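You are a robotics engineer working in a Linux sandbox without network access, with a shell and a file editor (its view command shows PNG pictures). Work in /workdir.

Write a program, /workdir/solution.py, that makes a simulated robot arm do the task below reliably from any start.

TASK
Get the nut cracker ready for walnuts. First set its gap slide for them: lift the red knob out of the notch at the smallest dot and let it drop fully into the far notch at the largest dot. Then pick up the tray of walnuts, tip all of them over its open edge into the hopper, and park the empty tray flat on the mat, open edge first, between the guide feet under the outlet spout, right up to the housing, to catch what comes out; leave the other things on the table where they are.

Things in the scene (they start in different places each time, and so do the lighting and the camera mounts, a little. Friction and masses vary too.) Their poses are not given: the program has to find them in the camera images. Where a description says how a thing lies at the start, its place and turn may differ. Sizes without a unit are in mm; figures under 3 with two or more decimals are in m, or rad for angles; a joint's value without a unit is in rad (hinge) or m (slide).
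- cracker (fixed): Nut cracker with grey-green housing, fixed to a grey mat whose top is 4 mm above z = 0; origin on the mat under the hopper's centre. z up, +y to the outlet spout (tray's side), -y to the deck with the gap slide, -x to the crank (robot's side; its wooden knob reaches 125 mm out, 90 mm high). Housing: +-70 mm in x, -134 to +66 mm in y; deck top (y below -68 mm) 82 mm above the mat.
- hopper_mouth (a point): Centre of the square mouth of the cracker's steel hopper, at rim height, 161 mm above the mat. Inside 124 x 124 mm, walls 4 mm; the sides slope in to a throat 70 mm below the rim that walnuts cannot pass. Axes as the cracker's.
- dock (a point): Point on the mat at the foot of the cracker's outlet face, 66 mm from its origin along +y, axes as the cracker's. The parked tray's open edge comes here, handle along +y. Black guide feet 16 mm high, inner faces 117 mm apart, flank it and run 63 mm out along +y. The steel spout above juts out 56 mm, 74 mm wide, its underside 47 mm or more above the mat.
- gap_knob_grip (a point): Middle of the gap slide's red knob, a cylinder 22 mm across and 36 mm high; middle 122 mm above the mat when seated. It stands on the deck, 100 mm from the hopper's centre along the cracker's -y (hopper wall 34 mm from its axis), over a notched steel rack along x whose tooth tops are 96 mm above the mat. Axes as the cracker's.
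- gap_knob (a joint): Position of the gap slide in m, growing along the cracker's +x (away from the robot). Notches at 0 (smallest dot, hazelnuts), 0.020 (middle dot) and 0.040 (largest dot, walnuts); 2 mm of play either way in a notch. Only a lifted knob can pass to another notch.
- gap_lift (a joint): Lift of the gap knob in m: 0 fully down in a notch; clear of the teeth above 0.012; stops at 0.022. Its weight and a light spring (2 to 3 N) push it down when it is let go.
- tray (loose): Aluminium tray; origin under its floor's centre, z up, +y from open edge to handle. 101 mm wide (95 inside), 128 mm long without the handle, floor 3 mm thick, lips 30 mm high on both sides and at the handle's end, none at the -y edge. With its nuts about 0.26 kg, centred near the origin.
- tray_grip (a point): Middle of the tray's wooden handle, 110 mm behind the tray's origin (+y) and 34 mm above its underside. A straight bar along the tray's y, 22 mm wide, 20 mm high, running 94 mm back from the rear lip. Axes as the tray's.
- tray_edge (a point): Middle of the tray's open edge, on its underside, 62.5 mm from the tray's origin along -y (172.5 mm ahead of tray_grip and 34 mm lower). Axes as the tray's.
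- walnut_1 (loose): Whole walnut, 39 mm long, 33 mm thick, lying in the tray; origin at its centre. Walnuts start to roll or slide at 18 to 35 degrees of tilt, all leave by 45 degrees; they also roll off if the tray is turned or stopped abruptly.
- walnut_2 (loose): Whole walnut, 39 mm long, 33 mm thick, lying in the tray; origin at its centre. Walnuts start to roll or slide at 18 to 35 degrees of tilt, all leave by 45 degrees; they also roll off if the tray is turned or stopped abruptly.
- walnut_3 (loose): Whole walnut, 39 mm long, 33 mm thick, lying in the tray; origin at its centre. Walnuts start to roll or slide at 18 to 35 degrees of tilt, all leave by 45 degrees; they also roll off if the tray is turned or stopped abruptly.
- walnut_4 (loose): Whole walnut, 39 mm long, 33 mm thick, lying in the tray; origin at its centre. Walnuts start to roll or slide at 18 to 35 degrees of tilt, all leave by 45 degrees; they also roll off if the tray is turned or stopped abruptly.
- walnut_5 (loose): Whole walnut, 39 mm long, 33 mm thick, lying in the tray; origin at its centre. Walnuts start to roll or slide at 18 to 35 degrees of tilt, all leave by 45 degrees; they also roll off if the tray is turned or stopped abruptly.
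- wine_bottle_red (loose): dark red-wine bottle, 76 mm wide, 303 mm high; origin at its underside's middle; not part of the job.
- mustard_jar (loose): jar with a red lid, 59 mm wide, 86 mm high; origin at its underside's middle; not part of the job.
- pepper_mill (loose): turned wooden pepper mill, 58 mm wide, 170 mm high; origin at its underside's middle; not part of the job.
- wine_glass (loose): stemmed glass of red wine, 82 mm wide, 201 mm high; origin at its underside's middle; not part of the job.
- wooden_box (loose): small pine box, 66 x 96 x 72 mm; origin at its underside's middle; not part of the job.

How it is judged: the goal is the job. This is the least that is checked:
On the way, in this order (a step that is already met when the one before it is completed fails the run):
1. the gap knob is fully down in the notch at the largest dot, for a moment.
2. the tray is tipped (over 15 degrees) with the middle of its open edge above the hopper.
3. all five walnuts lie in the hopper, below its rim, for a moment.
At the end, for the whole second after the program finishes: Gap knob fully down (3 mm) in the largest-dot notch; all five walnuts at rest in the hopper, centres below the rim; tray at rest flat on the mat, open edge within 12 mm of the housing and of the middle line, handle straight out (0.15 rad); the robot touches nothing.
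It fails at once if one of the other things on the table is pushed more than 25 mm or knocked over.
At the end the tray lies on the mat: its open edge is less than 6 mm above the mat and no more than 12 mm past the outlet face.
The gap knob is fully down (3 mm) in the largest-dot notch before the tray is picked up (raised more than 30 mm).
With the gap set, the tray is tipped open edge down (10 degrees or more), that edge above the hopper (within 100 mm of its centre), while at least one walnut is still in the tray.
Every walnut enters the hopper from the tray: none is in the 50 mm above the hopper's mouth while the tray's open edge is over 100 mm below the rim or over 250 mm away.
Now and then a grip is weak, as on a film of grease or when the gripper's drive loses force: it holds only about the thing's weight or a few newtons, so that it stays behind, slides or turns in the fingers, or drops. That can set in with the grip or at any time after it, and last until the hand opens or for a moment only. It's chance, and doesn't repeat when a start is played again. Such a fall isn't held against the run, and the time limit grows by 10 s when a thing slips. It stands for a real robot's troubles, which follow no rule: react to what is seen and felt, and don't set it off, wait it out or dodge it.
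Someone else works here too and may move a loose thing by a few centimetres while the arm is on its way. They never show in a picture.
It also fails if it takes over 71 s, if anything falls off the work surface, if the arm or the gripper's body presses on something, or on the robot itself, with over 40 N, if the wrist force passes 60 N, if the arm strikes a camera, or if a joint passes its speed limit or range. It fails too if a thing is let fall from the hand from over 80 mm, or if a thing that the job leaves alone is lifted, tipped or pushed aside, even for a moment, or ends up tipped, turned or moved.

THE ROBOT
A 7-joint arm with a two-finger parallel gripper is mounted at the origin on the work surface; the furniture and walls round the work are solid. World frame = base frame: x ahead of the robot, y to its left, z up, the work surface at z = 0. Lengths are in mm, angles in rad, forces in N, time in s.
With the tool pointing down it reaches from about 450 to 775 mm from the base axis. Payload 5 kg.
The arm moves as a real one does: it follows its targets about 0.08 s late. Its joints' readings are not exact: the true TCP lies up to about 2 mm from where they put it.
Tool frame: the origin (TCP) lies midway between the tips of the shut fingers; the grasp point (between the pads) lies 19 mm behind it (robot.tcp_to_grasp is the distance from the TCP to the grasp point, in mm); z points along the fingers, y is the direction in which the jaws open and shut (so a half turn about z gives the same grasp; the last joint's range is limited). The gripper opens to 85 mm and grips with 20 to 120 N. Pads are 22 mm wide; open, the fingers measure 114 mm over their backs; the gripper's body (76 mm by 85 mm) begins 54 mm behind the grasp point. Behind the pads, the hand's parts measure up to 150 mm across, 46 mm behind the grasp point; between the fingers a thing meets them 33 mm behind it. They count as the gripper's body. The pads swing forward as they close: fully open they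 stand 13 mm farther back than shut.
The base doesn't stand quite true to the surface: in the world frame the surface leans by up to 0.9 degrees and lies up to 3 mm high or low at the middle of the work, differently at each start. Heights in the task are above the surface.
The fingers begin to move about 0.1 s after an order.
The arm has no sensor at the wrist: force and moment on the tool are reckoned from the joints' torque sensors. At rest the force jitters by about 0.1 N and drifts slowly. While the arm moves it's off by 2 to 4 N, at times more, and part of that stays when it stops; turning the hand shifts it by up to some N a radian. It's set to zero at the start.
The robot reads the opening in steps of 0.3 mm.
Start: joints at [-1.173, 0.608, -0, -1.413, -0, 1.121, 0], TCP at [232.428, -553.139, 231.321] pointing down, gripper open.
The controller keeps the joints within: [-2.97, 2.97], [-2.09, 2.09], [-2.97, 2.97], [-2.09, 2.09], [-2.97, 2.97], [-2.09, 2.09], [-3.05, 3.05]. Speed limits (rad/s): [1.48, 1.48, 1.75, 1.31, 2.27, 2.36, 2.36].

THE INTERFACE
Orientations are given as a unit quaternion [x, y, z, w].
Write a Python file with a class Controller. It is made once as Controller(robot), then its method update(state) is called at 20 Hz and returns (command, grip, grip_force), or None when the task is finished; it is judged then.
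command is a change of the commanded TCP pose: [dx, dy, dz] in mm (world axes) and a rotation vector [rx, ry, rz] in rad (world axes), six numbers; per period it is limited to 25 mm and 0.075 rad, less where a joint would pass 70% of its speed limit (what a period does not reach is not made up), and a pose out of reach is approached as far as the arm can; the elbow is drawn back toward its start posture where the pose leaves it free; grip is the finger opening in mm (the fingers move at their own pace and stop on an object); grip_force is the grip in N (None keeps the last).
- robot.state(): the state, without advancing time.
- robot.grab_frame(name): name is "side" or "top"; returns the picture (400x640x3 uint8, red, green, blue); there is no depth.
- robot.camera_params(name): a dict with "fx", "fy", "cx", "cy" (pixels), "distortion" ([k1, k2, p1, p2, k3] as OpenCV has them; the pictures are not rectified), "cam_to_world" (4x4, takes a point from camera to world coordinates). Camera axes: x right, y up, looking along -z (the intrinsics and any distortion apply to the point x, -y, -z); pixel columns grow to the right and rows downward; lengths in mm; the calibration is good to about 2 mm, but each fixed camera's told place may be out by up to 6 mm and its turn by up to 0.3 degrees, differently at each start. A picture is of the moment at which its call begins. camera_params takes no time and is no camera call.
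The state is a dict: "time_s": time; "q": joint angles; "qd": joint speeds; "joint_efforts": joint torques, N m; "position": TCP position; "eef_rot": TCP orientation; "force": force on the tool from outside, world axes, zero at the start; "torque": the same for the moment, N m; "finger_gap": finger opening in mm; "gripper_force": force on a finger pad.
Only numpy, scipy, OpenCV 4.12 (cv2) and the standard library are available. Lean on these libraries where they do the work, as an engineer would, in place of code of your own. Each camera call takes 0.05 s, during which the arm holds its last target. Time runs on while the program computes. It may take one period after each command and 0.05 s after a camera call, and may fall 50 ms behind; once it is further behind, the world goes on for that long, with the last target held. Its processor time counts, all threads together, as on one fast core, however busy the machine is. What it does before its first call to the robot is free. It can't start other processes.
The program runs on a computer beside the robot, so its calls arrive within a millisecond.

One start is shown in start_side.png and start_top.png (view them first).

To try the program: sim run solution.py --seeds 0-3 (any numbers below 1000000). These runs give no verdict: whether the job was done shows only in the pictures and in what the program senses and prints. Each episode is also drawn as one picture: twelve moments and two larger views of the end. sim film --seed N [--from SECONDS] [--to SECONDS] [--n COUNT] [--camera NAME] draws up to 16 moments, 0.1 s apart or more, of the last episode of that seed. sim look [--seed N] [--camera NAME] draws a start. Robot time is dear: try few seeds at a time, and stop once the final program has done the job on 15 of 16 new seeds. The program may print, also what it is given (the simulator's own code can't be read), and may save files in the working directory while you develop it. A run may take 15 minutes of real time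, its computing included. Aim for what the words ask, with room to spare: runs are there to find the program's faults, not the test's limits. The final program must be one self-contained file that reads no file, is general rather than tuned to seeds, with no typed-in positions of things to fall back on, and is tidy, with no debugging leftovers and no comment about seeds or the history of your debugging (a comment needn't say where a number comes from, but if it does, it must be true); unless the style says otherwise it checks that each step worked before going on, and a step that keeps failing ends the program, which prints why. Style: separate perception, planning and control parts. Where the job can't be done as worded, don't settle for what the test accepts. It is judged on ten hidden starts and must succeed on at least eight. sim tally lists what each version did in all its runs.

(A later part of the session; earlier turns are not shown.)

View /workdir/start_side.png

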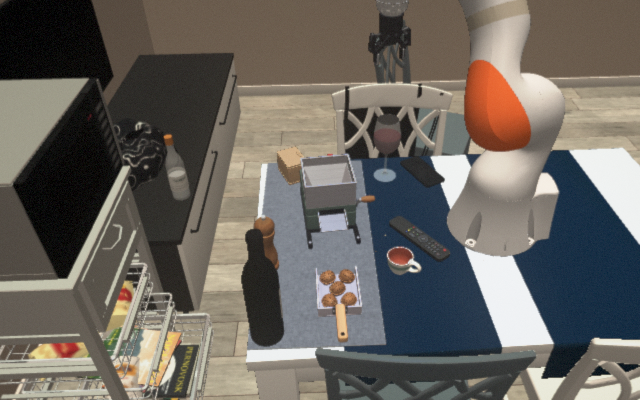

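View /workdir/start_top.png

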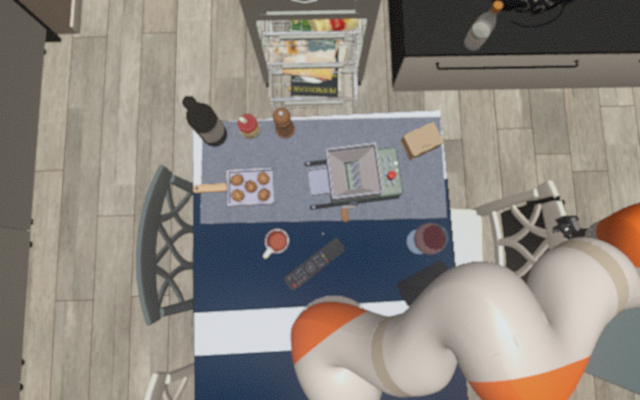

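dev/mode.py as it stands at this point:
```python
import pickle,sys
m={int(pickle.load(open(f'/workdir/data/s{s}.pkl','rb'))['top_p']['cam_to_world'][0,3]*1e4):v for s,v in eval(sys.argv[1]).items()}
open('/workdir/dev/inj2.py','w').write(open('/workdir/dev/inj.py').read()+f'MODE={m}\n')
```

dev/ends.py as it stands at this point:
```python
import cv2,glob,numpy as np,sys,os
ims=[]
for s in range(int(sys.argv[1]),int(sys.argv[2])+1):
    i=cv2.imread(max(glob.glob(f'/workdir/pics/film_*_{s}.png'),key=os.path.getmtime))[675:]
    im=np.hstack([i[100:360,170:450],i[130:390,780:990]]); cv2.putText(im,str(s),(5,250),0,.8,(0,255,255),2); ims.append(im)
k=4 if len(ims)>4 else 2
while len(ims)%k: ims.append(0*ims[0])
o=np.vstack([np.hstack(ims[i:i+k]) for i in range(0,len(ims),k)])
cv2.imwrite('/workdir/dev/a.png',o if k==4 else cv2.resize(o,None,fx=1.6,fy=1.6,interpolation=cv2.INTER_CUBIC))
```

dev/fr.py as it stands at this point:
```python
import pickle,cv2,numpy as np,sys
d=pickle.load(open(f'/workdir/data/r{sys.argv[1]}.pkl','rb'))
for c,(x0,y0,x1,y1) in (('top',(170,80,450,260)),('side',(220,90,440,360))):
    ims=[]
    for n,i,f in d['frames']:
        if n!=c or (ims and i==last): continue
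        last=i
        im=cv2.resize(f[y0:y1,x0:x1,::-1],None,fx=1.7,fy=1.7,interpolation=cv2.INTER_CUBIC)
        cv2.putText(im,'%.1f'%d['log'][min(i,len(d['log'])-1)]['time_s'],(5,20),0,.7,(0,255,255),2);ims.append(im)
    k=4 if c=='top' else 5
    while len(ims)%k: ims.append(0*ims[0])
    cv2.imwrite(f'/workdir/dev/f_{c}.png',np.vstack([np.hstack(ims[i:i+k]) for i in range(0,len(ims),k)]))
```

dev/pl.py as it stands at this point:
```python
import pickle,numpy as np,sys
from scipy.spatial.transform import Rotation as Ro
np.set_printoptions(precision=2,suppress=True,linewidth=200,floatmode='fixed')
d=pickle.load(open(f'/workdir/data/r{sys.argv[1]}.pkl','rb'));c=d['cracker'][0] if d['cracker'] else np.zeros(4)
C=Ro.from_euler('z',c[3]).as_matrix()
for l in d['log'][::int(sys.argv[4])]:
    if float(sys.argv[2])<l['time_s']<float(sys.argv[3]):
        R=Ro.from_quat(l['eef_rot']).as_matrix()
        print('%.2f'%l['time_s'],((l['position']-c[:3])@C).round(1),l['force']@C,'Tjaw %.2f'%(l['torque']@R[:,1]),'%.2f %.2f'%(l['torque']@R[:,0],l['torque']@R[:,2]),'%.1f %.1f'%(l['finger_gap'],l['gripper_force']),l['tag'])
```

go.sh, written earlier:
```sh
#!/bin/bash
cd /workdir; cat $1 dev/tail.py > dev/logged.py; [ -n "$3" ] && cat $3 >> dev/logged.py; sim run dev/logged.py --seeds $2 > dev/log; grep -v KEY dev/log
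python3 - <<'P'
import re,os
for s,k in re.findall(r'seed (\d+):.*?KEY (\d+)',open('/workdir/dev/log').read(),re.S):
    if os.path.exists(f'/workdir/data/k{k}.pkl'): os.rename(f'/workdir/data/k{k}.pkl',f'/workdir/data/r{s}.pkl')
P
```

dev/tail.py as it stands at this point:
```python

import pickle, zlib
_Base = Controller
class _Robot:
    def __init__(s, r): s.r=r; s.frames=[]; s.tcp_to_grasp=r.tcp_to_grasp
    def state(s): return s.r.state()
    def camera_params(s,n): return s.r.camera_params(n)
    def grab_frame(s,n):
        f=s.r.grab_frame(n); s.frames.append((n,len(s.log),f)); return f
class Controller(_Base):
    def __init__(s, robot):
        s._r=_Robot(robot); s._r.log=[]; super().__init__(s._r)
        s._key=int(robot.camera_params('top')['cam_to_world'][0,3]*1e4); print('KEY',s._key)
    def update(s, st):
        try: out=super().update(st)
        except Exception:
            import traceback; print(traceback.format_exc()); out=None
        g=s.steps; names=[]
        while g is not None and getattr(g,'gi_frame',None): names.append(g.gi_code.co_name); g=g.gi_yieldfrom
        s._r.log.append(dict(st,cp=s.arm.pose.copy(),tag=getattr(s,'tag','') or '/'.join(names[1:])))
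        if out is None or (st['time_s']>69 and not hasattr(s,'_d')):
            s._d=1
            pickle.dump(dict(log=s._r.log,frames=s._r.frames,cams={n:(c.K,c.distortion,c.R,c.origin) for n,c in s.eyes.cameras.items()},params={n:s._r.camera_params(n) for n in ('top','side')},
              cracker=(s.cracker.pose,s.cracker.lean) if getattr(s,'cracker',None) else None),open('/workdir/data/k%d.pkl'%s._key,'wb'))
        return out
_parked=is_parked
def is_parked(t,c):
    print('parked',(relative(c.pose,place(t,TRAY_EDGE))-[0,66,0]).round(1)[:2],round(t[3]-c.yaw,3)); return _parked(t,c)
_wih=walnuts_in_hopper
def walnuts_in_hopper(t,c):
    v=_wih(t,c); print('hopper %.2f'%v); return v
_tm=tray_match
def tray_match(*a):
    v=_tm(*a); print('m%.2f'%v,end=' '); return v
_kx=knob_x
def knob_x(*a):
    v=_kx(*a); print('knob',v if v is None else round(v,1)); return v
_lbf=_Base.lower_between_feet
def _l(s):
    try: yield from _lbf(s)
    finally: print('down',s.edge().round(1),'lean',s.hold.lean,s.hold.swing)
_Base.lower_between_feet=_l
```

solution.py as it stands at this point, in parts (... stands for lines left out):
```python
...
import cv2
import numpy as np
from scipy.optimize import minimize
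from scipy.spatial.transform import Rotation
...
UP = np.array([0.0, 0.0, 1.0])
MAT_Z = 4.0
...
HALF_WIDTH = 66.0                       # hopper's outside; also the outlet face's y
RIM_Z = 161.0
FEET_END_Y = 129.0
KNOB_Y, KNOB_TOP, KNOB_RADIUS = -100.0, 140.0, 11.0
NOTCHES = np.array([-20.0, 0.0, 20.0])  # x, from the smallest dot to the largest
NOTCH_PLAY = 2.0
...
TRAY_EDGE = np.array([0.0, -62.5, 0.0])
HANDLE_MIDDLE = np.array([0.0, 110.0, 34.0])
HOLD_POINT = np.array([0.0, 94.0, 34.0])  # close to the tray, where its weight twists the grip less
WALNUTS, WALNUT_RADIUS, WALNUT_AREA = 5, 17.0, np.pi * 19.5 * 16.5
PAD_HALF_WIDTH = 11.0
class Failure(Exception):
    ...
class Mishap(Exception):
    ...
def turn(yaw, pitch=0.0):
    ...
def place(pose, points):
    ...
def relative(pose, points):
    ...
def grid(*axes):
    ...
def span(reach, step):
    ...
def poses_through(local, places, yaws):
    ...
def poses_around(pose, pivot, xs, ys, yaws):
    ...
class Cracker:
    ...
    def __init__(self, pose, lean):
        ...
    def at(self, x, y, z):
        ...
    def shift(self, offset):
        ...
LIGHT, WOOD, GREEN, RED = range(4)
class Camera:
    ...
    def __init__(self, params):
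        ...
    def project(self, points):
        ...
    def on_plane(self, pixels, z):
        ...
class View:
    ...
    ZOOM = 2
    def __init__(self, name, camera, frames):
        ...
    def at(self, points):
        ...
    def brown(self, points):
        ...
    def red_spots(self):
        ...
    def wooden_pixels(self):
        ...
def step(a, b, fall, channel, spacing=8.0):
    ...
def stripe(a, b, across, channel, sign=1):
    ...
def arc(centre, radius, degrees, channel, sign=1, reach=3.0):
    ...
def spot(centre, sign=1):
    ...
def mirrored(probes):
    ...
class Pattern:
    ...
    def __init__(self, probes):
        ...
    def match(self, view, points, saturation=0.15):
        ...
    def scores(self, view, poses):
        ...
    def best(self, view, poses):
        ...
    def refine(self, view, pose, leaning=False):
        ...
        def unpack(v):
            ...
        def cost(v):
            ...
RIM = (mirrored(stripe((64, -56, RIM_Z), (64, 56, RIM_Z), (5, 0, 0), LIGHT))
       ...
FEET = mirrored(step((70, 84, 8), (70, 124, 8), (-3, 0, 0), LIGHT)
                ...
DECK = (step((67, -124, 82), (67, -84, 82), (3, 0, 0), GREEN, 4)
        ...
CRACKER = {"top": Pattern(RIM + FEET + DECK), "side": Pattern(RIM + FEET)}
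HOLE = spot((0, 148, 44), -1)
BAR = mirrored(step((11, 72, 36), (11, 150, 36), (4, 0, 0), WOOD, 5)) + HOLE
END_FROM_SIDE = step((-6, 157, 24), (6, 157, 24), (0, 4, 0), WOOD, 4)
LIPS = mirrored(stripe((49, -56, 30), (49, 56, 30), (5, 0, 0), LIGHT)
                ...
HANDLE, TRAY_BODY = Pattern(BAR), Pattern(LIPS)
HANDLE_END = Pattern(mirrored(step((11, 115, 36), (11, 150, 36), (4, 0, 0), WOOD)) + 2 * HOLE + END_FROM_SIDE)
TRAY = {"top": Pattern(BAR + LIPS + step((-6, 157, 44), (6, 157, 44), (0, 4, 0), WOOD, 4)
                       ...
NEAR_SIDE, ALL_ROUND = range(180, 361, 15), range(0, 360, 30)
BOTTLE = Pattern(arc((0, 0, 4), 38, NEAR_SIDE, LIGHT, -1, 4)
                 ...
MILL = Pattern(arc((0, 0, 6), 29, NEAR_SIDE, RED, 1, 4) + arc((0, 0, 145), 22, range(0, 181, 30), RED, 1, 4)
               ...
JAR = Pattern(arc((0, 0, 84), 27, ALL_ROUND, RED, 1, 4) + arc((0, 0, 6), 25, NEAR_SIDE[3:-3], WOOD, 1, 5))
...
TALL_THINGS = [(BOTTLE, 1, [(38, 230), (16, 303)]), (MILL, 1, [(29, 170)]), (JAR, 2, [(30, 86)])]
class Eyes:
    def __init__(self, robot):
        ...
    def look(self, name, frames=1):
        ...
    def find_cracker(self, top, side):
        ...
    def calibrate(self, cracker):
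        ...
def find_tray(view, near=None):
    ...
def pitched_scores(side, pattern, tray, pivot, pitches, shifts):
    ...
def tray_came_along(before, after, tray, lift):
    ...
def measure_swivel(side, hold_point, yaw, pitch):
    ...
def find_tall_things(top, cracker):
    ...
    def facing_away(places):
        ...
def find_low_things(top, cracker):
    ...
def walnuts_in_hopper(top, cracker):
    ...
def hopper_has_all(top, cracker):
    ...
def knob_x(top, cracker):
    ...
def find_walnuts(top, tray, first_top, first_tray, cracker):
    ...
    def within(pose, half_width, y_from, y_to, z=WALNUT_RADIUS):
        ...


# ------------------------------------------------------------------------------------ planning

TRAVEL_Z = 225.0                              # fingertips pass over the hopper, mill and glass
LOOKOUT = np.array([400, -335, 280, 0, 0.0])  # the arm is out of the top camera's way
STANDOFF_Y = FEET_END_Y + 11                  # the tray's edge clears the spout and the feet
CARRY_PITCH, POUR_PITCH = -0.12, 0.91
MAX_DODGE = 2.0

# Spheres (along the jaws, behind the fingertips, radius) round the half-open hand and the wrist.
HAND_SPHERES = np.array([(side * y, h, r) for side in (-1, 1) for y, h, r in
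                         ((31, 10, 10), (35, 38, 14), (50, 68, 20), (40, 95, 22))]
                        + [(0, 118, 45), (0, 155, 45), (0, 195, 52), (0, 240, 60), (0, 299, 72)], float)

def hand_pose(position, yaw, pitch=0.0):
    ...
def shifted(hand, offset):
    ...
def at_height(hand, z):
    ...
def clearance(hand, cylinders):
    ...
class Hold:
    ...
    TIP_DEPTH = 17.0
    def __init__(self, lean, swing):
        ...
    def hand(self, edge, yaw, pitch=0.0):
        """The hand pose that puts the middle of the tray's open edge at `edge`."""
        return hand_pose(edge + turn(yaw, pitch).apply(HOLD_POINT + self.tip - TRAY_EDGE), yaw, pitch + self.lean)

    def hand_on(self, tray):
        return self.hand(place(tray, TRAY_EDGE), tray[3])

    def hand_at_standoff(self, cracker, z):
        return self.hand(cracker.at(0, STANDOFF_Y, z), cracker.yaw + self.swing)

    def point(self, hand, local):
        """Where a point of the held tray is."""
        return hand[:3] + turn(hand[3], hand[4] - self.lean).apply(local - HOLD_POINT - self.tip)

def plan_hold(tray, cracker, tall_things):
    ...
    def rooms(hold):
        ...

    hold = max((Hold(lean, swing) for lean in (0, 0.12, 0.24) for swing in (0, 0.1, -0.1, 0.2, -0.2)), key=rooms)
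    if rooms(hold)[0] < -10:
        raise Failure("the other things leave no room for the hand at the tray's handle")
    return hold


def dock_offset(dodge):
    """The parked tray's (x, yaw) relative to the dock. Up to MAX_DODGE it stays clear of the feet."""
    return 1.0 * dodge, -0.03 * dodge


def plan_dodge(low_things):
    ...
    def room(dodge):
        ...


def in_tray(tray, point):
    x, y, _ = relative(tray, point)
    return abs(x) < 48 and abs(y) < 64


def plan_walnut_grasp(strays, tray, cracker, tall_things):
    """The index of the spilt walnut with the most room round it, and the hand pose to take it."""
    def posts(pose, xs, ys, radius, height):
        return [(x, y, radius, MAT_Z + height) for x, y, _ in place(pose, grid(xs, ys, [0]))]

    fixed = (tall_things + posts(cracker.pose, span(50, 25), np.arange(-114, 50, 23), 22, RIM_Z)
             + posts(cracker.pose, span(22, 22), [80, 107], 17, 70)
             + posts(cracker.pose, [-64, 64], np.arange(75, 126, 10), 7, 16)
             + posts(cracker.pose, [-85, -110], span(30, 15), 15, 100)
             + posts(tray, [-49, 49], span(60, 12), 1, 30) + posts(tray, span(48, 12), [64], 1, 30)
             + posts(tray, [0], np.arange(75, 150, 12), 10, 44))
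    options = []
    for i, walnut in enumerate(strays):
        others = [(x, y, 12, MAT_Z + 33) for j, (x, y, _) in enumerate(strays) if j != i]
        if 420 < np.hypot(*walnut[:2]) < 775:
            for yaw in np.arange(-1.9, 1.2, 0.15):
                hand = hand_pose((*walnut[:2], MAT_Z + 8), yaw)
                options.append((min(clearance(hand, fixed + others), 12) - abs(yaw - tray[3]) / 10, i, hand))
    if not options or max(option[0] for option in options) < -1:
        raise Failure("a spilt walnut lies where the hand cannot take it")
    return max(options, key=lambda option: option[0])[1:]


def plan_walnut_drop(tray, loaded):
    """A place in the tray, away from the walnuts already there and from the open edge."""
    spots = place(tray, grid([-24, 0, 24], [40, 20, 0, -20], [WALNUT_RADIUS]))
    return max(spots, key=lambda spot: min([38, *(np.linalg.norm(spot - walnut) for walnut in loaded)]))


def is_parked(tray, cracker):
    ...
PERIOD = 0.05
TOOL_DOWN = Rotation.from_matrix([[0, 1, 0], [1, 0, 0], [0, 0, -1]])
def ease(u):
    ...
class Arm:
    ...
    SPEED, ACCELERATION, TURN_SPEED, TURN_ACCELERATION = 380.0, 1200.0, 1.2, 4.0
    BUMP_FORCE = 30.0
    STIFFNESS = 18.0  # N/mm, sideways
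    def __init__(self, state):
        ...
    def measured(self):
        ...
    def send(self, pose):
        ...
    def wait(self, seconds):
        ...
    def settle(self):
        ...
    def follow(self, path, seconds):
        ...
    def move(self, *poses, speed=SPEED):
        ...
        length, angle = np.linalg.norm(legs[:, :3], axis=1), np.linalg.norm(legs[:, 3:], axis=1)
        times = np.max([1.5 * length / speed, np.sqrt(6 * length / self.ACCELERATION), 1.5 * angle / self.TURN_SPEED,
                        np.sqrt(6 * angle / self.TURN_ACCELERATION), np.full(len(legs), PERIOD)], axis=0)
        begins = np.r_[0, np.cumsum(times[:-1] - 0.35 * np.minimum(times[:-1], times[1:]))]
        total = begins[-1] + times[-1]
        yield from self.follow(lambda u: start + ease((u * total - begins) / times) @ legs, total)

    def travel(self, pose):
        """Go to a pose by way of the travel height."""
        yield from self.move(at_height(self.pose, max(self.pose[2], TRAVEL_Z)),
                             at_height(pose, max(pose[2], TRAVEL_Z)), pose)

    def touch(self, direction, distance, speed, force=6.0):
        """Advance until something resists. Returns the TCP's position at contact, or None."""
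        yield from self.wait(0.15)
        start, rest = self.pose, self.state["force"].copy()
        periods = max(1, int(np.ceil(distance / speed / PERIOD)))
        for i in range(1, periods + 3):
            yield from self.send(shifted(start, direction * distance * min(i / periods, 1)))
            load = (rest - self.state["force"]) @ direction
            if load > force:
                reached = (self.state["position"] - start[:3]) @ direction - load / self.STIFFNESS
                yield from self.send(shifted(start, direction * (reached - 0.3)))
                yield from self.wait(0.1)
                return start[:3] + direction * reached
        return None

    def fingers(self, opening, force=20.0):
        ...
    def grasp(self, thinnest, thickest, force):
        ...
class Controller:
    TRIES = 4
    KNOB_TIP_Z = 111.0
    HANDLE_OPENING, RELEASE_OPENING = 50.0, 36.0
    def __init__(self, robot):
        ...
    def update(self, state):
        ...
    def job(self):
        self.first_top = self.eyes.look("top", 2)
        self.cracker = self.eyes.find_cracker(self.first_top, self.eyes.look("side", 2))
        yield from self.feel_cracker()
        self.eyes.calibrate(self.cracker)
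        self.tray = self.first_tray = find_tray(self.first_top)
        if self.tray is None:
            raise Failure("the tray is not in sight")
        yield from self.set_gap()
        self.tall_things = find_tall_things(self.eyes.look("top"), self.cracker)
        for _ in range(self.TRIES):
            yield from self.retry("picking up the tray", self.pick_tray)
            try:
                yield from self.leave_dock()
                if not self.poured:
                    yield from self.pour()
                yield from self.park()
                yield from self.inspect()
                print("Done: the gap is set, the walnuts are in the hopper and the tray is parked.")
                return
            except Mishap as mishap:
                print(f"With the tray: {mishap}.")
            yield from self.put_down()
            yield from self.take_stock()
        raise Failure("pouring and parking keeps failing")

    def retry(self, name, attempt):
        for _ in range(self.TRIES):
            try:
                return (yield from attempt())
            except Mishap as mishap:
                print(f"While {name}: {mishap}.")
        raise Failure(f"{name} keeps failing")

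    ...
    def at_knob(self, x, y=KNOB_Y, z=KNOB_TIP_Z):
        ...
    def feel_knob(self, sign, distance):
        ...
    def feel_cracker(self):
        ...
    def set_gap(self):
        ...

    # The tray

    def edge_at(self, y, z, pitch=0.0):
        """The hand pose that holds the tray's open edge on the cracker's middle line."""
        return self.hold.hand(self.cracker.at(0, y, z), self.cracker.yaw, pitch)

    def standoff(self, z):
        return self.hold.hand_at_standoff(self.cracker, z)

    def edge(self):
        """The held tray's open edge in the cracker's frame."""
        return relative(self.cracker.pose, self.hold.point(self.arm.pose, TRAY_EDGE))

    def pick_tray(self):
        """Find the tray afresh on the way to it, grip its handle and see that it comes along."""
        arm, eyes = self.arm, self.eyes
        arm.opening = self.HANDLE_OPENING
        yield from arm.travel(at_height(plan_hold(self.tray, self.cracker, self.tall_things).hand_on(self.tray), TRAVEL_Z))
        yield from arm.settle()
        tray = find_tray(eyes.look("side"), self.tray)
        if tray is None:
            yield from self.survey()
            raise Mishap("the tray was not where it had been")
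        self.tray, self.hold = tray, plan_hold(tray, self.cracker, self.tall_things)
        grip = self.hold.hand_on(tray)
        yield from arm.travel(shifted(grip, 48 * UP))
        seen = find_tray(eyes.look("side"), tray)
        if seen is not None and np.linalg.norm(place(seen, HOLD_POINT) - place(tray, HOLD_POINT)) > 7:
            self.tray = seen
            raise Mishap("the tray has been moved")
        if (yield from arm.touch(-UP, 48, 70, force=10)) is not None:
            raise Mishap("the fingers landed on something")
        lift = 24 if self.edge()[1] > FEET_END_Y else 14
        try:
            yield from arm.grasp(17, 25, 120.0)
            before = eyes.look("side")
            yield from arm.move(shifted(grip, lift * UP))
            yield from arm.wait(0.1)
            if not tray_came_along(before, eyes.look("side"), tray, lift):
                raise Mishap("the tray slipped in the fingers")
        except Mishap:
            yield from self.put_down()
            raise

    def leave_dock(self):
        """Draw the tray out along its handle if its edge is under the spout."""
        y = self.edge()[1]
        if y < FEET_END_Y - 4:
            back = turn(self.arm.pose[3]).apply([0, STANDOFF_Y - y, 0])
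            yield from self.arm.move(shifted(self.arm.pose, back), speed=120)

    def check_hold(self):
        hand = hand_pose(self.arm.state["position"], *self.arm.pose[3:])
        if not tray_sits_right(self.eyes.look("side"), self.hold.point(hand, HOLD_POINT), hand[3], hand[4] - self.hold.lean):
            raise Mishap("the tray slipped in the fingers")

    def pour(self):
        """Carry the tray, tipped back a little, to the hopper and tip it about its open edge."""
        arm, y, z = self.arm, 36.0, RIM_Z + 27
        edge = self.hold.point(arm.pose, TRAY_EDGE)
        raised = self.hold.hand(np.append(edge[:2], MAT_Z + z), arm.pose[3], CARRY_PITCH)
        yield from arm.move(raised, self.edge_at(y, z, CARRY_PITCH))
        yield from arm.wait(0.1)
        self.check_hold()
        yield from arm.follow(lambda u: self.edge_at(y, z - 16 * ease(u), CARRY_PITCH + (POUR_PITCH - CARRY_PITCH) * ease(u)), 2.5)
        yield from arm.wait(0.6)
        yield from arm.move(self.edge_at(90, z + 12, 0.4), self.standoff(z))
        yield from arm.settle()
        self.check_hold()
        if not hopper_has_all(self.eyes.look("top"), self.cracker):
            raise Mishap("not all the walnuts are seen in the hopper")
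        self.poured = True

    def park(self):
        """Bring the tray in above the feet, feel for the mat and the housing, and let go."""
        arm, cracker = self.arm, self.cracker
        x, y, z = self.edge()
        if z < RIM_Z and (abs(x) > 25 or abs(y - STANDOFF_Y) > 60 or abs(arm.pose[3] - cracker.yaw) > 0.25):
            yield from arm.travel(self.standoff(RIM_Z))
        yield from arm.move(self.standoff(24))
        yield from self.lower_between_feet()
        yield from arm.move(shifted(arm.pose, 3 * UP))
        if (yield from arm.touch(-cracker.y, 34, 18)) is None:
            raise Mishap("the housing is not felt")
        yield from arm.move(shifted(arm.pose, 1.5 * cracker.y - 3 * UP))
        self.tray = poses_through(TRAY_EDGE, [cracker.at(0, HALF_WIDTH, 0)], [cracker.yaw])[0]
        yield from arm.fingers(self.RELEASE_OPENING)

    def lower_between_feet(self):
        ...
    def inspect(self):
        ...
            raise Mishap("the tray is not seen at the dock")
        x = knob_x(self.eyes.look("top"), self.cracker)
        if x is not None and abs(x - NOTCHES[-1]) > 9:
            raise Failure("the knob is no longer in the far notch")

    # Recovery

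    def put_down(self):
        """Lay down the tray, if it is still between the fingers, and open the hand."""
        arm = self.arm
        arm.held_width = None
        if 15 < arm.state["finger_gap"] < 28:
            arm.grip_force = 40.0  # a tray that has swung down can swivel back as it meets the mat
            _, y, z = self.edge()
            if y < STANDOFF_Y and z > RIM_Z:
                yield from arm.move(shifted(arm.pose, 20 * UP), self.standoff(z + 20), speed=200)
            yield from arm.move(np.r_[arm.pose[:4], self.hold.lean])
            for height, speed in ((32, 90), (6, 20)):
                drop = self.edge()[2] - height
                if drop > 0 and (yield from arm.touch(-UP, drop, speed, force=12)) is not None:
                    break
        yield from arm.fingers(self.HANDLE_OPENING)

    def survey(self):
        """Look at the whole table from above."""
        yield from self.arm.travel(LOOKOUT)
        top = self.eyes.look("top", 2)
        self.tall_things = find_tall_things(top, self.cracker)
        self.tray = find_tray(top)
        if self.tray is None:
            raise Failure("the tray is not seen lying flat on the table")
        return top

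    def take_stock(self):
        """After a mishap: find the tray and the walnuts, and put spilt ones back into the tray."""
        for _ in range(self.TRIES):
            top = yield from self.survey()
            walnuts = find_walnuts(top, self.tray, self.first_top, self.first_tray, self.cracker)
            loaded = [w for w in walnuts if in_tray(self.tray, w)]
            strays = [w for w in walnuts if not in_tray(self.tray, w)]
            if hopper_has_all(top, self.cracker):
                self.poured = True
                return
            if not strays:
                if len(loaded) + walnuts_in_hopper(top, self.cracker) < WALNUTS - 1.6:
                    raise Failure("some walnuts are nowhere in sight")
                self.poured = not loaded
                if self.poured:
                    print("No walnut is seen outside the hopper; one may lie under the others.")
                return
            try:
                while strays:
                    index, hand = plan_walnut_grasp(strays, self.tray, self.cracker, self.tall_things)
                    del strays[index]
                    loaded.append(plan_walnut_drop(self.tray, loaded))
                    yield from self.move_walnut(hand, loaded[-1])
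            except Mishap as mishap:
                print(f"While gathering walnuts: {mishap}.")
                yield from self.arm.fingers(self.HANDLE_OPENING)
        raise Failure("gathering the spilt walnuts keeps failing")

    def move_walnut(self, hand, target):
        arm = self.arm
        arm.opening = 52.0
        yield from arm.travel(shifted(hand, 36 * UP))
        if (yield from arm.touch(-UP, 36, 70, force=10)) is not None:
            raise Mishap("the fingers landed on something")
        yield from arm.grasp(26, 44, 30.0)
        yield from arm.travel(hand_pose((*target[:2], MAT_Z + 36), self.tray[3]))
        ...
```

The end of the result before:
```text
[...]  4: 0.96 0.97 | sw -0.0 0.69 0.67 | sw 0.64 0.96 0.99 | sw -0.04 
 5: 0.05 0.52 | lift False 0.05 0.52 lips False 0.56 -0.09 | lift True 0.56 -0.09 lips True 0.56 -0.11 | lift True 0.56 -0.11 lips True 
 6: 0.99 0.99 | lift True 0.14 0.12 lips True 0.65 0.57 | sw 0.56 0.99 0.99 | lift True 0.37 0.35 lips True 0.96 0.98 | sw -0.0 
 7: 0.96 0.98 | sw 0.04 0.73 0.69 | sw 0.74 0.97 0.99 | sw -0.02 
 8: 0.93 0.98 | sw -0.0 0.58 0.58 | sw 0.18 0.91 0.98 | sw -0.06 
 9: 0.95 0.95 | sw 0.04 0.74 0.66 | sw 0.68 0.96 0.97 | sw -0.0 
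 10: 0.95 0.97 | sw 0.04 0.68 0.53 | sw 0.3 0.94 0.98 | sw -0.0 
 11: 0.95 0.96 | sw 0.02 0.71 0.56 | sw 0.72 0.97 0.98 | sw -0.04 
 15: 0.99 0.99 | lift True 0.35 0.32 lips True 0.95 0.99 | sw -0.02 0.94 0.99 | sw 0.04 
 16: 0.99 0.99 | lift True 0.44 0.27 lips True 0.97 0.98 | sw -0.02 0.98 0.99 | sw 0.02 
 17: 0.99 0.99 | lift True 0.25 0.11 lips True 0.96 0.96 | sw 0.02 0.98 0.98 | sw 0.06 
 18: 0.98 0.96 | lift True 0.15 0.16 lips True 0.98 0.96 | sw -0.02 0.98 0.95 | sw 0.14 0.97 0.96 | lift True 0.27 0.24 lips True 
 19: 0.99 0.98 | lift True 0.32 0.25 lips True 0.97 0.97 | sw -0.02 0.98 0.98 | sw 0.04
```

```bash
cd /workdir; python3 - <<'E'
t=open('solution.py').read()
def rep(a,b):
    global t
    assert t.count(a)==1,a
    t=t.replace(a,b)
def cut(a,b,new):
    global t
    i=t.index(a); j=t.index(b,i); t=t[:i]+new+t[j:]
rep("CARRY_PITCH, POUR_PITCH = -0.12, 0.91\n","""CARRY_Z = RIM_Z + 42                          # a tray that has sagged unnoticed still clears the rim
CARRY_PITCH, POUR_PITCH = -0.16, 0.91
POUR_Y, POUR_Z = 36.0, RIM_Z + 11             # the tray's edge when fully tipped
""")
rep('''    def hand_at_standoff(self, cracker, z):
        return self.hand(cracker.at(0, STANDOFF_Y, z), cracker.yaw + self.swing)''','''    def hand_at_standoff(self, cracker, z, pitch=0.0):
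        return self.hand(cracker.at(0, STANDOFF_Y, z), cracker.yaw + self.swing, pitch)''')
rep('''    def standoff(self, z):
        return self.hold.hand_at_standoff(self.cracker, z)''','''    def standoff(self, z, pitch=0.0):
        return self.hold.hand_at_standoff(self.cracker, z, pitch)''')
cut("    def check_hold(self):","    def park(self):",'''    def swivel(self):
        """Look at the carried tray's handle; see measure_swivel."""
        hand = hand_pose(self.arm.state["position"], *self.arm.pose[3:])
        return measure_swivel(self.eyes.look("side"), self.hold.point(hand, HOLD_POINT),
                              hand[3], hand[4] - self.hold.lean)

    def check_hold(self):
        swivel = self.swivel()
        if swivel is None or abs(swivel) > 0.11:
            raise Mishap("the tray slipped in the fingers")

    def pour(self):
        """Carry the tray, tipped back a little, to the hopper and tip it about its open edge."""
        arm = self.arm

        def tipping(u):
            s = ease(u)
            return self.edge_at(POUR_Y, CARRY_Z + s * (POUR_Z - CARRY_Z), CARRY_PITCH + s * (POUR_PITCH - CARRY_PITCH))

        edge = self.hold.point(arm.pose, TRAY_EDGE)
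        raised = self.hold.hand(np.append(edge[:2], MAT_Z + CARRY_Z), arm.pose[3], CARRY_PITCH / 2)
        yield from arm.move(raised, self.standoff(CARRY_Z, CARRY_PITCH))
        yield from arm.wait(0.1)
        self.check_hold()
        yield from arm.move(tipping(0))
        yield from arm.follow(tipping, 2.5)
        yield from arm.wait(0.6)
        yield from arm.move(self.edge_at(90, CARRY_Z, 0.4), self.standoff(CARRY_Z))
        yield from arm.settle()
        self.poured = hopper_has_all(self.eyes.look("top"), self.cracker)
        self.check_hold()
        if not self.poured:
            raise Mishap("not all the walnuts are seen in the hopper")

''')
cut("    def put_down(self):","    def survey(",'''    def put_down(self):
        """Lay down the tray, if it is still between the fingers, and open the hand."""
        arm = self.arm
        arm.held_width = None
        yield from arm.wait(0.1)
        if self.has_handle() and self.edge()[2] > 60:
            _, y, z = self.edge()
            if y < STANDOFF_Y - 5 and z > RIM_Z:
                yield from arm.move(shifted(arm.pose, 30 * UP), self.standoff(z + 30, CARRY_PITCH), speed=200)
            self.hold = Hold(self.hold.lean - max(self.swivel() or 0, 0), 0)
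            yield from arm.move(plan_levelling(arm.pose, self.hold, self.cracker, self.tall_things))
        arm.grip_force = 40.0  # lets a tray that hangs edge down swivel as it meets the mat
        for height, speed in ((35, 110), (4, 22)):
            drop = min(self.edge()[2], arm.pose[2] - MAT_Z - 15) - height
            if self.has_handle() and drop > 0:
                if (yield from arm.touch(-UP, drop, speed, force=8)) is not None:
                    break
        yield from arm.fingers(self.HANDLE_OPENING)

    def has_handle(self):
        return 15 < self.arm.state["finger_gap"] < 28

''')
rep('''def dock_offset(''','''def plan_levelling(hand, hold, cracker, tall_things):
    """Lean the hand back so that a swivelled tray is as level as the room for the wrist allows."""
    for pitch in np.linspace(max(hold.lean, -0.8), 0, 6):
        levelled = np.r_[hand[:4], pitch]
        if clearance(at_height(levelled, MAT_Z + 15), tall_things) > 10:
            break
    return levelled


def dock_offset(''')
t=t.replace("plan_levelling(hand, hold, cracker, tall_things)","plan_levelling(hand, hold, tall_things)").replace("self.hold, self.cracker, self.tall_things))","self.hold, self.tall_things))")
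cut("def plan_walnut_grasp","def plan_walnut_drop",'''def obstacles(tray, cracker, tall_things):
    """The cracker, the tray and the tall things as upright cylinders."""
    def posts(pose, xs, ys, radius, height):
        return [(x, y, radius, MAT_Z + height) for x, y, _ in place(pose, grid(xs, ys, [0]))]

    housing = posts(cracker.pose, span(50, 25), np.arange(-114, 50, 23), 22, RIM_Z)
    spout = posts(cracker.pose, span(22, 22), [80, 107], 17, 70)
    feet = posts(cracker.pose, [-64, 64], np.arange(75, 126, 10), 7, 16)
    crank = posts(cracker.pose, [-85, -110], span(30, 15), 15, 100)
    lips = posts(tray, [-49, 49], span(60, 12), 1, 30) + posts(tray, span(48, 12), [64], 1, 30)
    handle = posts(tray, [0], np.arange(75, 150, 12), 10, 44)
    return tall_things + housing + spout + feet + crank + lips + handle


def plan_hop(start, goal, cylinders):
    """A low height for a short way if that is clear, else the travel height."""
    low = 80.0
    clear = all(clearance(at_height(hand, low), cylinders) > 10 for hand in np.linspace(start, goal, 12))
    return low if clear else TRAVEL_Z


def plan_walnut_grasp(strays, tray, cylinders):
    """The index of the spilt walnut with the most room round it, and the hand pose to take it."""
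    options = []
    for i, walnut in enumerate(strays):
        others = [(x, y, 12, MAT_Z + 33) for j, (x, y, _) in enumerate(strays) if j != i]
        if 420 < np.hypot(*walnut[:2]) < 775:
            for yaw in np.arange(-1.9, 1.2, 0.15):
                hand = hand_pose((*walnut[:2], MAT_Z + 8), yaw)
                options.append((min(clearance(hand, cylinders + others), 6) - abs(yaw - tray[3]) / 4, i, hand))
    if not options or max(option[0] for option in options) < -1:
        raise Failure("a spilt walnut lies where the hand cannot take it")
    return max(options, key=lambda option: option[0])[1:]


''')
cut("    def travel(self, pose):","    def touch(",'''    def travel(self, pose, height=TRAVEL_Z):
        """Go up, across at no less than the given height, and down to a pose."""
        yield from self.move(at_height(self.pose, max(self.pose[2], height)),
                             at_height(pose, max(pose[2], height)), pose)

''')
t=t[:t.index("    def take_stock")]+'''    def take_stock(self):
        """After a mishap: find the tray and the walnuts, and put spilt ones back into the tray."""
        top = yield from self.survey()
        self.poured = hopper_has_all(top, self.cracker)
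        if self.poured:
            return
        walnuts = find_walnuts(top, self.tray, self.first_top, self.first_tray, self.cracker)
        if walnuts_in_hopper(top, self.cracker) < 0.76 * (WALNUTS - len(walnuts)):
            raise Failure("some walnuts are nowhere in sight")
        if not walnuts:
            print("No walnut is seen outside the hopper; one is taken to lie under the others.")
            self.poured = True
        loaded = [walnut for walnut in walnuts if in_tray(self.tray, walnut)]
        strays = [walnut for walnut in walnuts if not in_tray(self.tray, walnut)]
        cylinders = obstacles(self.tray, self.cracker, self.tall_things)
        while strays:
            index, hand = plan_walnut_grasp(strays, self.tray, cylinders)
            del strays[index]
            loaded.append(plan_walnut_drop(self.tray, loaded))
            yield from self.move_walnut(hand, hand_pose((*loaded[-1][:2], MAT_Z + 36), self.tray[3]), cylinders)

    def move_walnut(self, take, drop, cylinders):
        arm = self.arm
        arm.opening = 52.0
        yield from arm.travel(shifted(take, 32 * UP), plan_hop(arm.pose, take, cylinders))
        if (yield from arm.touch(-UP, 32, 70, force=10)) is not None:
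            raise Mishap("the fingers landed on something")
        yield from arm.grasp(26, 44, 30.0)
        yield from arm.travel(drop, plan_hop(take, drop, cylinders))
        yield from arm.fingers(arm.state["finger_gap"] + 10)
'''
rep("            yield from self.take_stock()\n",'            yield from self.retry("gathering the walnuts", self.take_stock)\n')
rep('''                print(f"While {name}: {mishap}.")
''','''                print(f"While {name}: {mishap}.")
                yield from self.put_down()
''')
cut("        try:\n            yield from arm.grasp(17","    def leave_dock",'''        yield from arm.grasp(17, 25, 120.0)
        before = eyes.look("side")
        yield from arm.move(shifted(grip, lift * UP))
        yield from arm.wait(0.1)
        if not tray_came_along(before, eyes.look("side"), tray, lift):
            raise Mishap("the tray slipped in the fingers")

''')
rep('''        yield from arm.wait(0.1)
        if self.has_handle() and self.edge''','''        yield from arm.wait(0.1)
        if self.has_handle() and self.edge''')
rep('''            drop = min(self.edge()[2], arm.pose[2] - MAT_Z - 15) - height
            if self.has_handle() and drop > 0:
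                if (yield from arm.touch(-UP, drop, speed, force=8)) is not None:
                    break
''','''            drop = min(self.edge()[2], arm.pose[2] - MAT_Z - 15) - height if self.has_handle() else 0
            if drop > 0 and (yield from arm.touch(-UP, drop, speed, force=8)) is not None:
                break
''')
open('solution.py','w').write(t)
t=open('dev/tail.py').read()
i=t.index('_tm=');j=t.index('_kx=')
t=t[:i]+'''_ms=measure_swivel
def measure_swivel(*a):
    v=_ms(*a); print('sw',v if v is None else round(v,2),end=' '); return v
_ps=pitched_scores
def pitched_scores(*a):
    v=_ps(*a)
    if len(v)<20: print('m%.2f'%v.max(),end=' ')
    return v
'''+t[j:]
t=t.replace("if out is None or (st['time_s']>69 and not hasattr(s,'_d')):\n            s._d=1","if out is None or getattr(s,'_d',0)!=len(s._r.frames) or np.linalg.norm(st['force'])>28:\n            s._d=len(s._r.frames)")
open('dev/tail.py','w').write(t)
E
python3 dev/mode.py "{4:('pour/move',100,0,.15,21.85),5:('pick_tray/grasp',0,0,99,21.9),6:('pour/move',45,0,.25,21.9),7:('park/move',150,0,.3,21.95)}"; dev/go.sh solution.py 4-7 dev/inj2.py; python3 dev/ends.py 4 7
```

View /workdir/dev/a.png

```text
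seed 4: ran (28.03 s, 0.58 s of it while the program computed)
  peaks (forces smoothed over 0.04 s; joint_speed as a share of its limit): {'wrist_N': 27.93, 'joint_speed': 0.53}
  printed:
    m0.99 m0.99 inject pour/move 19.9
    sw 0.28 With the tray: the tray slipped in the fingers.
    sw 0.28 hopper 0.00
    hopper 0.00
    Stopped: some walnuts are nowhere in sight.
seed 5: ran (41.53 s, 0.68 s of it while the program computed)
  peaks (forces smoothed over 0.04 s; joint_speed as a share of its limit): {'wrist_N': 17.32, 'joint_speed': 0.58}
  printed:
    inject pick_tray/grasp 18.9
    m0.03 m0.42 While picking up the tray: the tray slipped in the fingers.
    m0.57 m-0.08 sw 0.02 hopper 4.72
    sw 0.06 down [ 0.  83.9  1.2] lean 0 0
    parked [-1.5 -0.9] -0.006
    knob 18.0
    Done: the gap is set, the walnuts are in the hopper and the tray is parked.
seed 6: ran (29.01 s, 0.56 s of it while the program computed)
  peaks (forces smoothed over 0.04 s; joint_speed as a share of its limit): {'wrist_N': 18.28, 'joint_speed': 0.67}
  printed:
    m0.99 m0.99 inject pour/move 20.0
    sw 0.62 With the tray: the tray slipped in the fingers.
    sw 0.62 hopper 0.00
    hopper 0.00
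    Stopped: some walnuts are nowhere in sight.
seed 7: stopped at 27.02 s: the force at the wrist passed 60 N (27.02 s, 0.39 s of it while the program computed)
  peaks (forces smoothed over 0.04 s; joint_speed as a share of its limit): {'wrist_N': 72.97, 'joint_speed': 0.61}
  printed:
    m1.00 m0.99 sw -0.0 hopper 4.27
    sw 0.04 inject park/move 26.5
seed 4 drawn, picture: /workdir/pics/film_55_4.png
seed 5 drawn, picture: /workdir/pics/film_55_5.png
seed 6 drawn, picture: /workdir/pics/film_55_6.png
seed 7 drawn, picture: /workdir/pics/film_55_7.png
4 run
```

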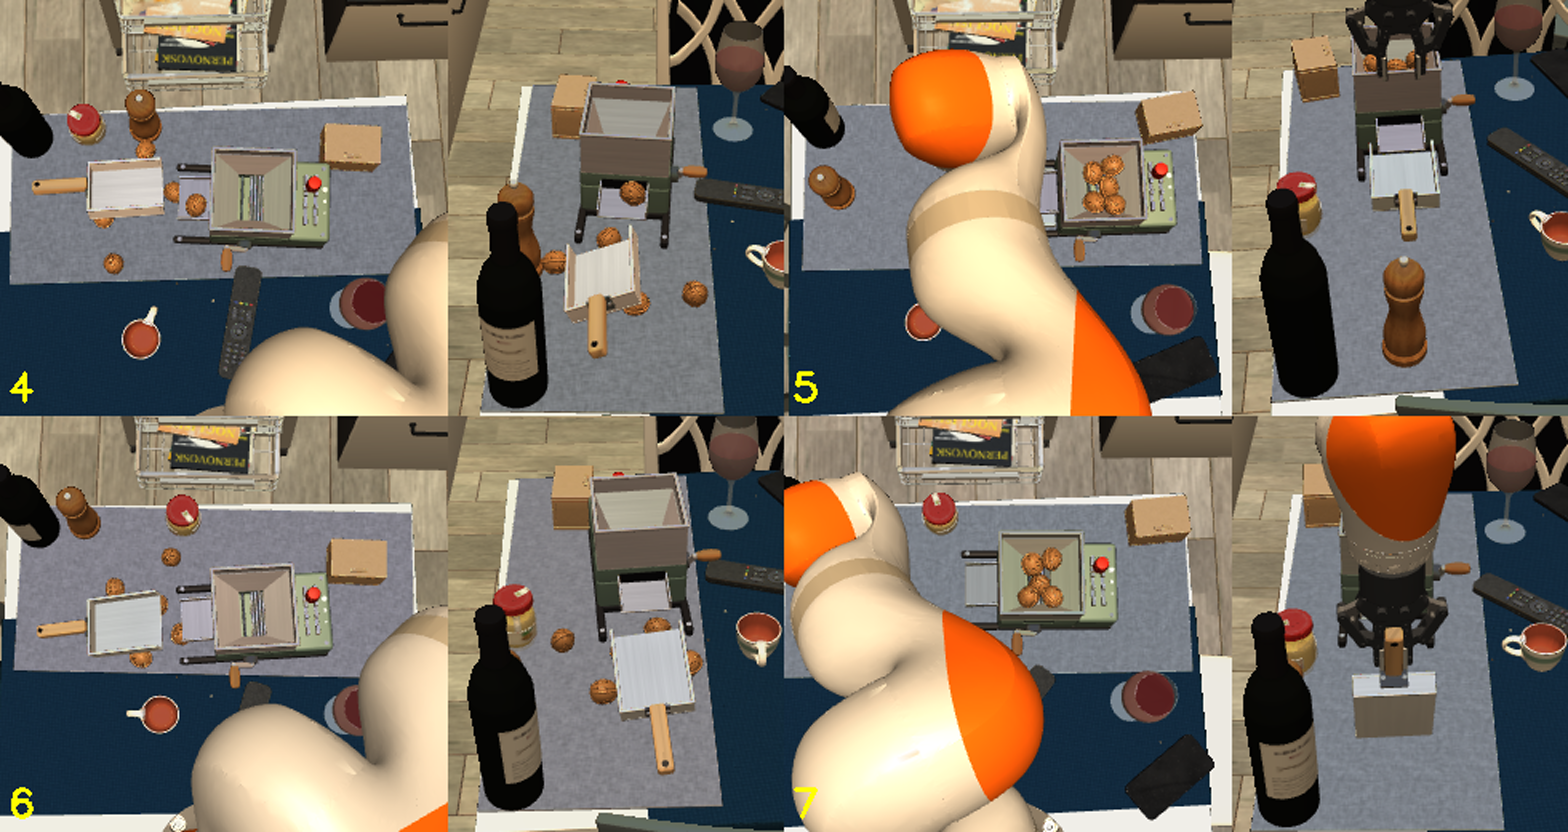

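```bash
cd /workdir; python3 dev/fr.py 4; sim film --seed 4 --from 19.8 --to 24.5 --n 16 --camera side; cp $(ls -t pics/part*_4.png | head -1) dev/b.png; python3 dev/pl.py 4 19.8 25 3
```

View /workdir/dev/f_side.png

```text
picture: /workdir/pics/part_6_4.png
19.88 [-35.40 341.30 103.50] [ 6.50  4.35 -2.27] Tjaw 0.91 -1.04 -0.49 20.2 120.0 pour/move/follow/send
20.03 [-35.30 341.60 144.40] [ 8.19  2.76 -3.58] Tjaw 0.69 -1.25 -0.55 22.0 120.0 pour/move/follow/send
20.18 [-35.20 341.80 180.60] [ 6.67  3.93 -0.60] Tjaw 0.76 -1.00 -0.44 20.2 120.0 pour/move/follow/send
20.33 [-30.50 336.30 201.50] [7.20 4.53 0.82] Tjaw 0.73 -1.20 -0.53 20.2 117.3 pour/move/follow/send
20.48 [-17.30 320.00 201.20] [ 7.50  5.38 -1.90] Tjaw 1.15 -1.21 -0.55 19.9 117.6 pour/move/follow/send
20.63 [ -3.70 303.20 196.60] [ 7.97  2.46 -2.50] Tjaw 0.65 -1.14 -0.42 19.9 119.0 pour/move/follow/send
20.78 [  1.50 296.70 194.80] [ 6.50  3.57 -3.03] Tjaw 1.02 -0.99 -0.42 19.9 125.9 put_down/wait/send
21.03 [  1.80 296.50 194.80] [ 5.88  3.63 -1.91] Tjaw 0.89 -0.95 -0.40 19.9 127.5 put_down/move/follow/send
21.18 [  1.80 296.30 194.80] [ 6.01  3.33 -0.56] Tjaw 0.74 -0.97 -0.38 19.9 127.9 put_down/move/follow/send
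21.33 [  1.80 296.50 194.80] [ 6.07  4.20 -2.14] Tjaw 1.01 -0.99 -0.39 19.9 128.5 put_down/move/follow/send
21.48 [  1.70 296.70 194.70] [ 6.72  4.91 -2.26] Tjaw 1.16 -1.08 -0.45 19.9 128.5 put_down/touch/wait/send
21.63 [  1.90 296.70 191.30] [ 6.62  5.21 -0.32] Tjaw 1.20 -1.06 -0.47 19.9 128.5 put_down/touch/send
21.78 [  1.80 296.50 175.70] [ 7.22  3.96 -0.89] Tjaw 0.98 -1.19 -0.44 19.9 128.5 put_down/touch/send
21.93 [  1.80 296.60 159.40] [ 7.02  3.45 -1.86] Tjaw 1.01 -1.11 -0.44 19.9 128.5 put_down/touch/send
22.08 [  1.80 296.50 142.90] [ 7.39  3.95 -1.84] Tjaw 1.06 -1.19 -0.48 19.9 128.5 put_down/touch/send
22.23 [  1.80 296.50 126.50] [ 7.63  5.13 -1.42] Tjaw 1.18 -1.23 -0.51 19.9 128.5 put_down/touch/send
22.38 [  1.80 296.50 110.10] [ 7.72  4.91 -2.31] Tjaw 1.25 -1.20 -0.51 19.9 128.5 put_down/touch/send
22.53 [  1.80 296.50  93.70] [ 7.17  4.32 -2.48] Tjaw 1.15 -1.11 -0.47 19.9 128.5 put_down/touch/send
22.68 [  1.80 296.50  77.30] [ 7.70  4.39 -2.60] Tjaw 1.19 -1.20 -0.50 19.9 128.5 put_down/touch/send
22.83 [  1.80 296.50  60.90] [ 8.08  4.09 -2.63] Tjaw 1.15 -1.27 -0.51 19.9 128.5 put_down/touch/send
22.98 [  1.90 296.40  56.20] [8.46 2.18 7.47] Tjaw -0.22 -1.16 -0.60 19.9 130.0 put_down/touch/wait/send
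23.13 [  1.80 296.50  57.60] [8.18 3.86 0.12] Tjaw 0.83 -1.28 -0.52 19.9 129.3 put_down/fingers/wait/send
23.28 [  1.80 296.50  57.60] [8.21 3.98 0.74] Tjaw 0.79 -1.30 -0.50 40.5 0.0 put_down/fingers/wait/send
23.43 [  1.80 296.50  57.60] [8.09 3.84 0.60] Tjaw 0.76 -1.29 -0.49 50.0 0.0 retry/take_stock/survey/travel/move/follow/send
23.58 [  1.60 296.40  61.60] [ 7.91  3.71 -2.35] Tjaw 0.88 -1.25 -0.50 50.0 0.0 retry/take_stock/survey/travel/move/follow/send
23.73 [  1.70 296.40  82.90] [ 6.82  3.30 -1.06] Tjaw 0.77 -1.07 -0.42 50.0 0.0 retry/take_stock/survey/travel/move/follow/send
23.88 [  1.80 296.50 117.80] [6.96 5.03 0.41] Tjaw 0.91 -1.14 -0.48 50.0 0.0 retry/take_stock/survey/travel/move/follow/send
24.03 [  1.90 296.60 157.40] [ 7.82  3.74 -0.09] Tjaw 0.84 -1.21 -0.50 50.0 0.0 retry/take_stock/survey/travel/move/follow/send
24.18 [  1.70 294.00 193.20] [7.41 5.85 1.46] Tjaw 0.92 -1.17 -0.48 50.0 0.0 retry/take_stock/survey/travel/move/follow/send
24.33 [  0.70 280.30 217.40] [6.34 6.67 0.22] Tjaw 1.20 -0.97 -0.47 50.0 0.0 retry/take_stock/survey/travel/move/follow/send
24.48 [ -1.20 255.20 224.80] [ 7.53  5.14 -2.11] Tjaw 1.07 -1.10 -0.50 50.0 0.0 retry/take_stock/survey/travel/move/follow/send
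24.63 [ -3.80 220.40 228.10] [ 8.29  5.71 -0.77] Tjaw 1.02 -1.30 -0.55 50.0 0.0 retry/take_stock/survey/travel/move/follow/send
24.78 [ -7.00 177.80 232.10] [ 7.70  4.78 -1.07] Tjaw 0.93 -1.19 -0.50 50.0 0.0 retry/take_stock/survey/travel/move/follow/send
24.93 [-10.60 129.20 236.60] [6.21 4.50 0.44] Tjaw 0.76 -1.01 -0.42 50.0 0.0 retry/take_stock/survey/travel/move/follow/send
```

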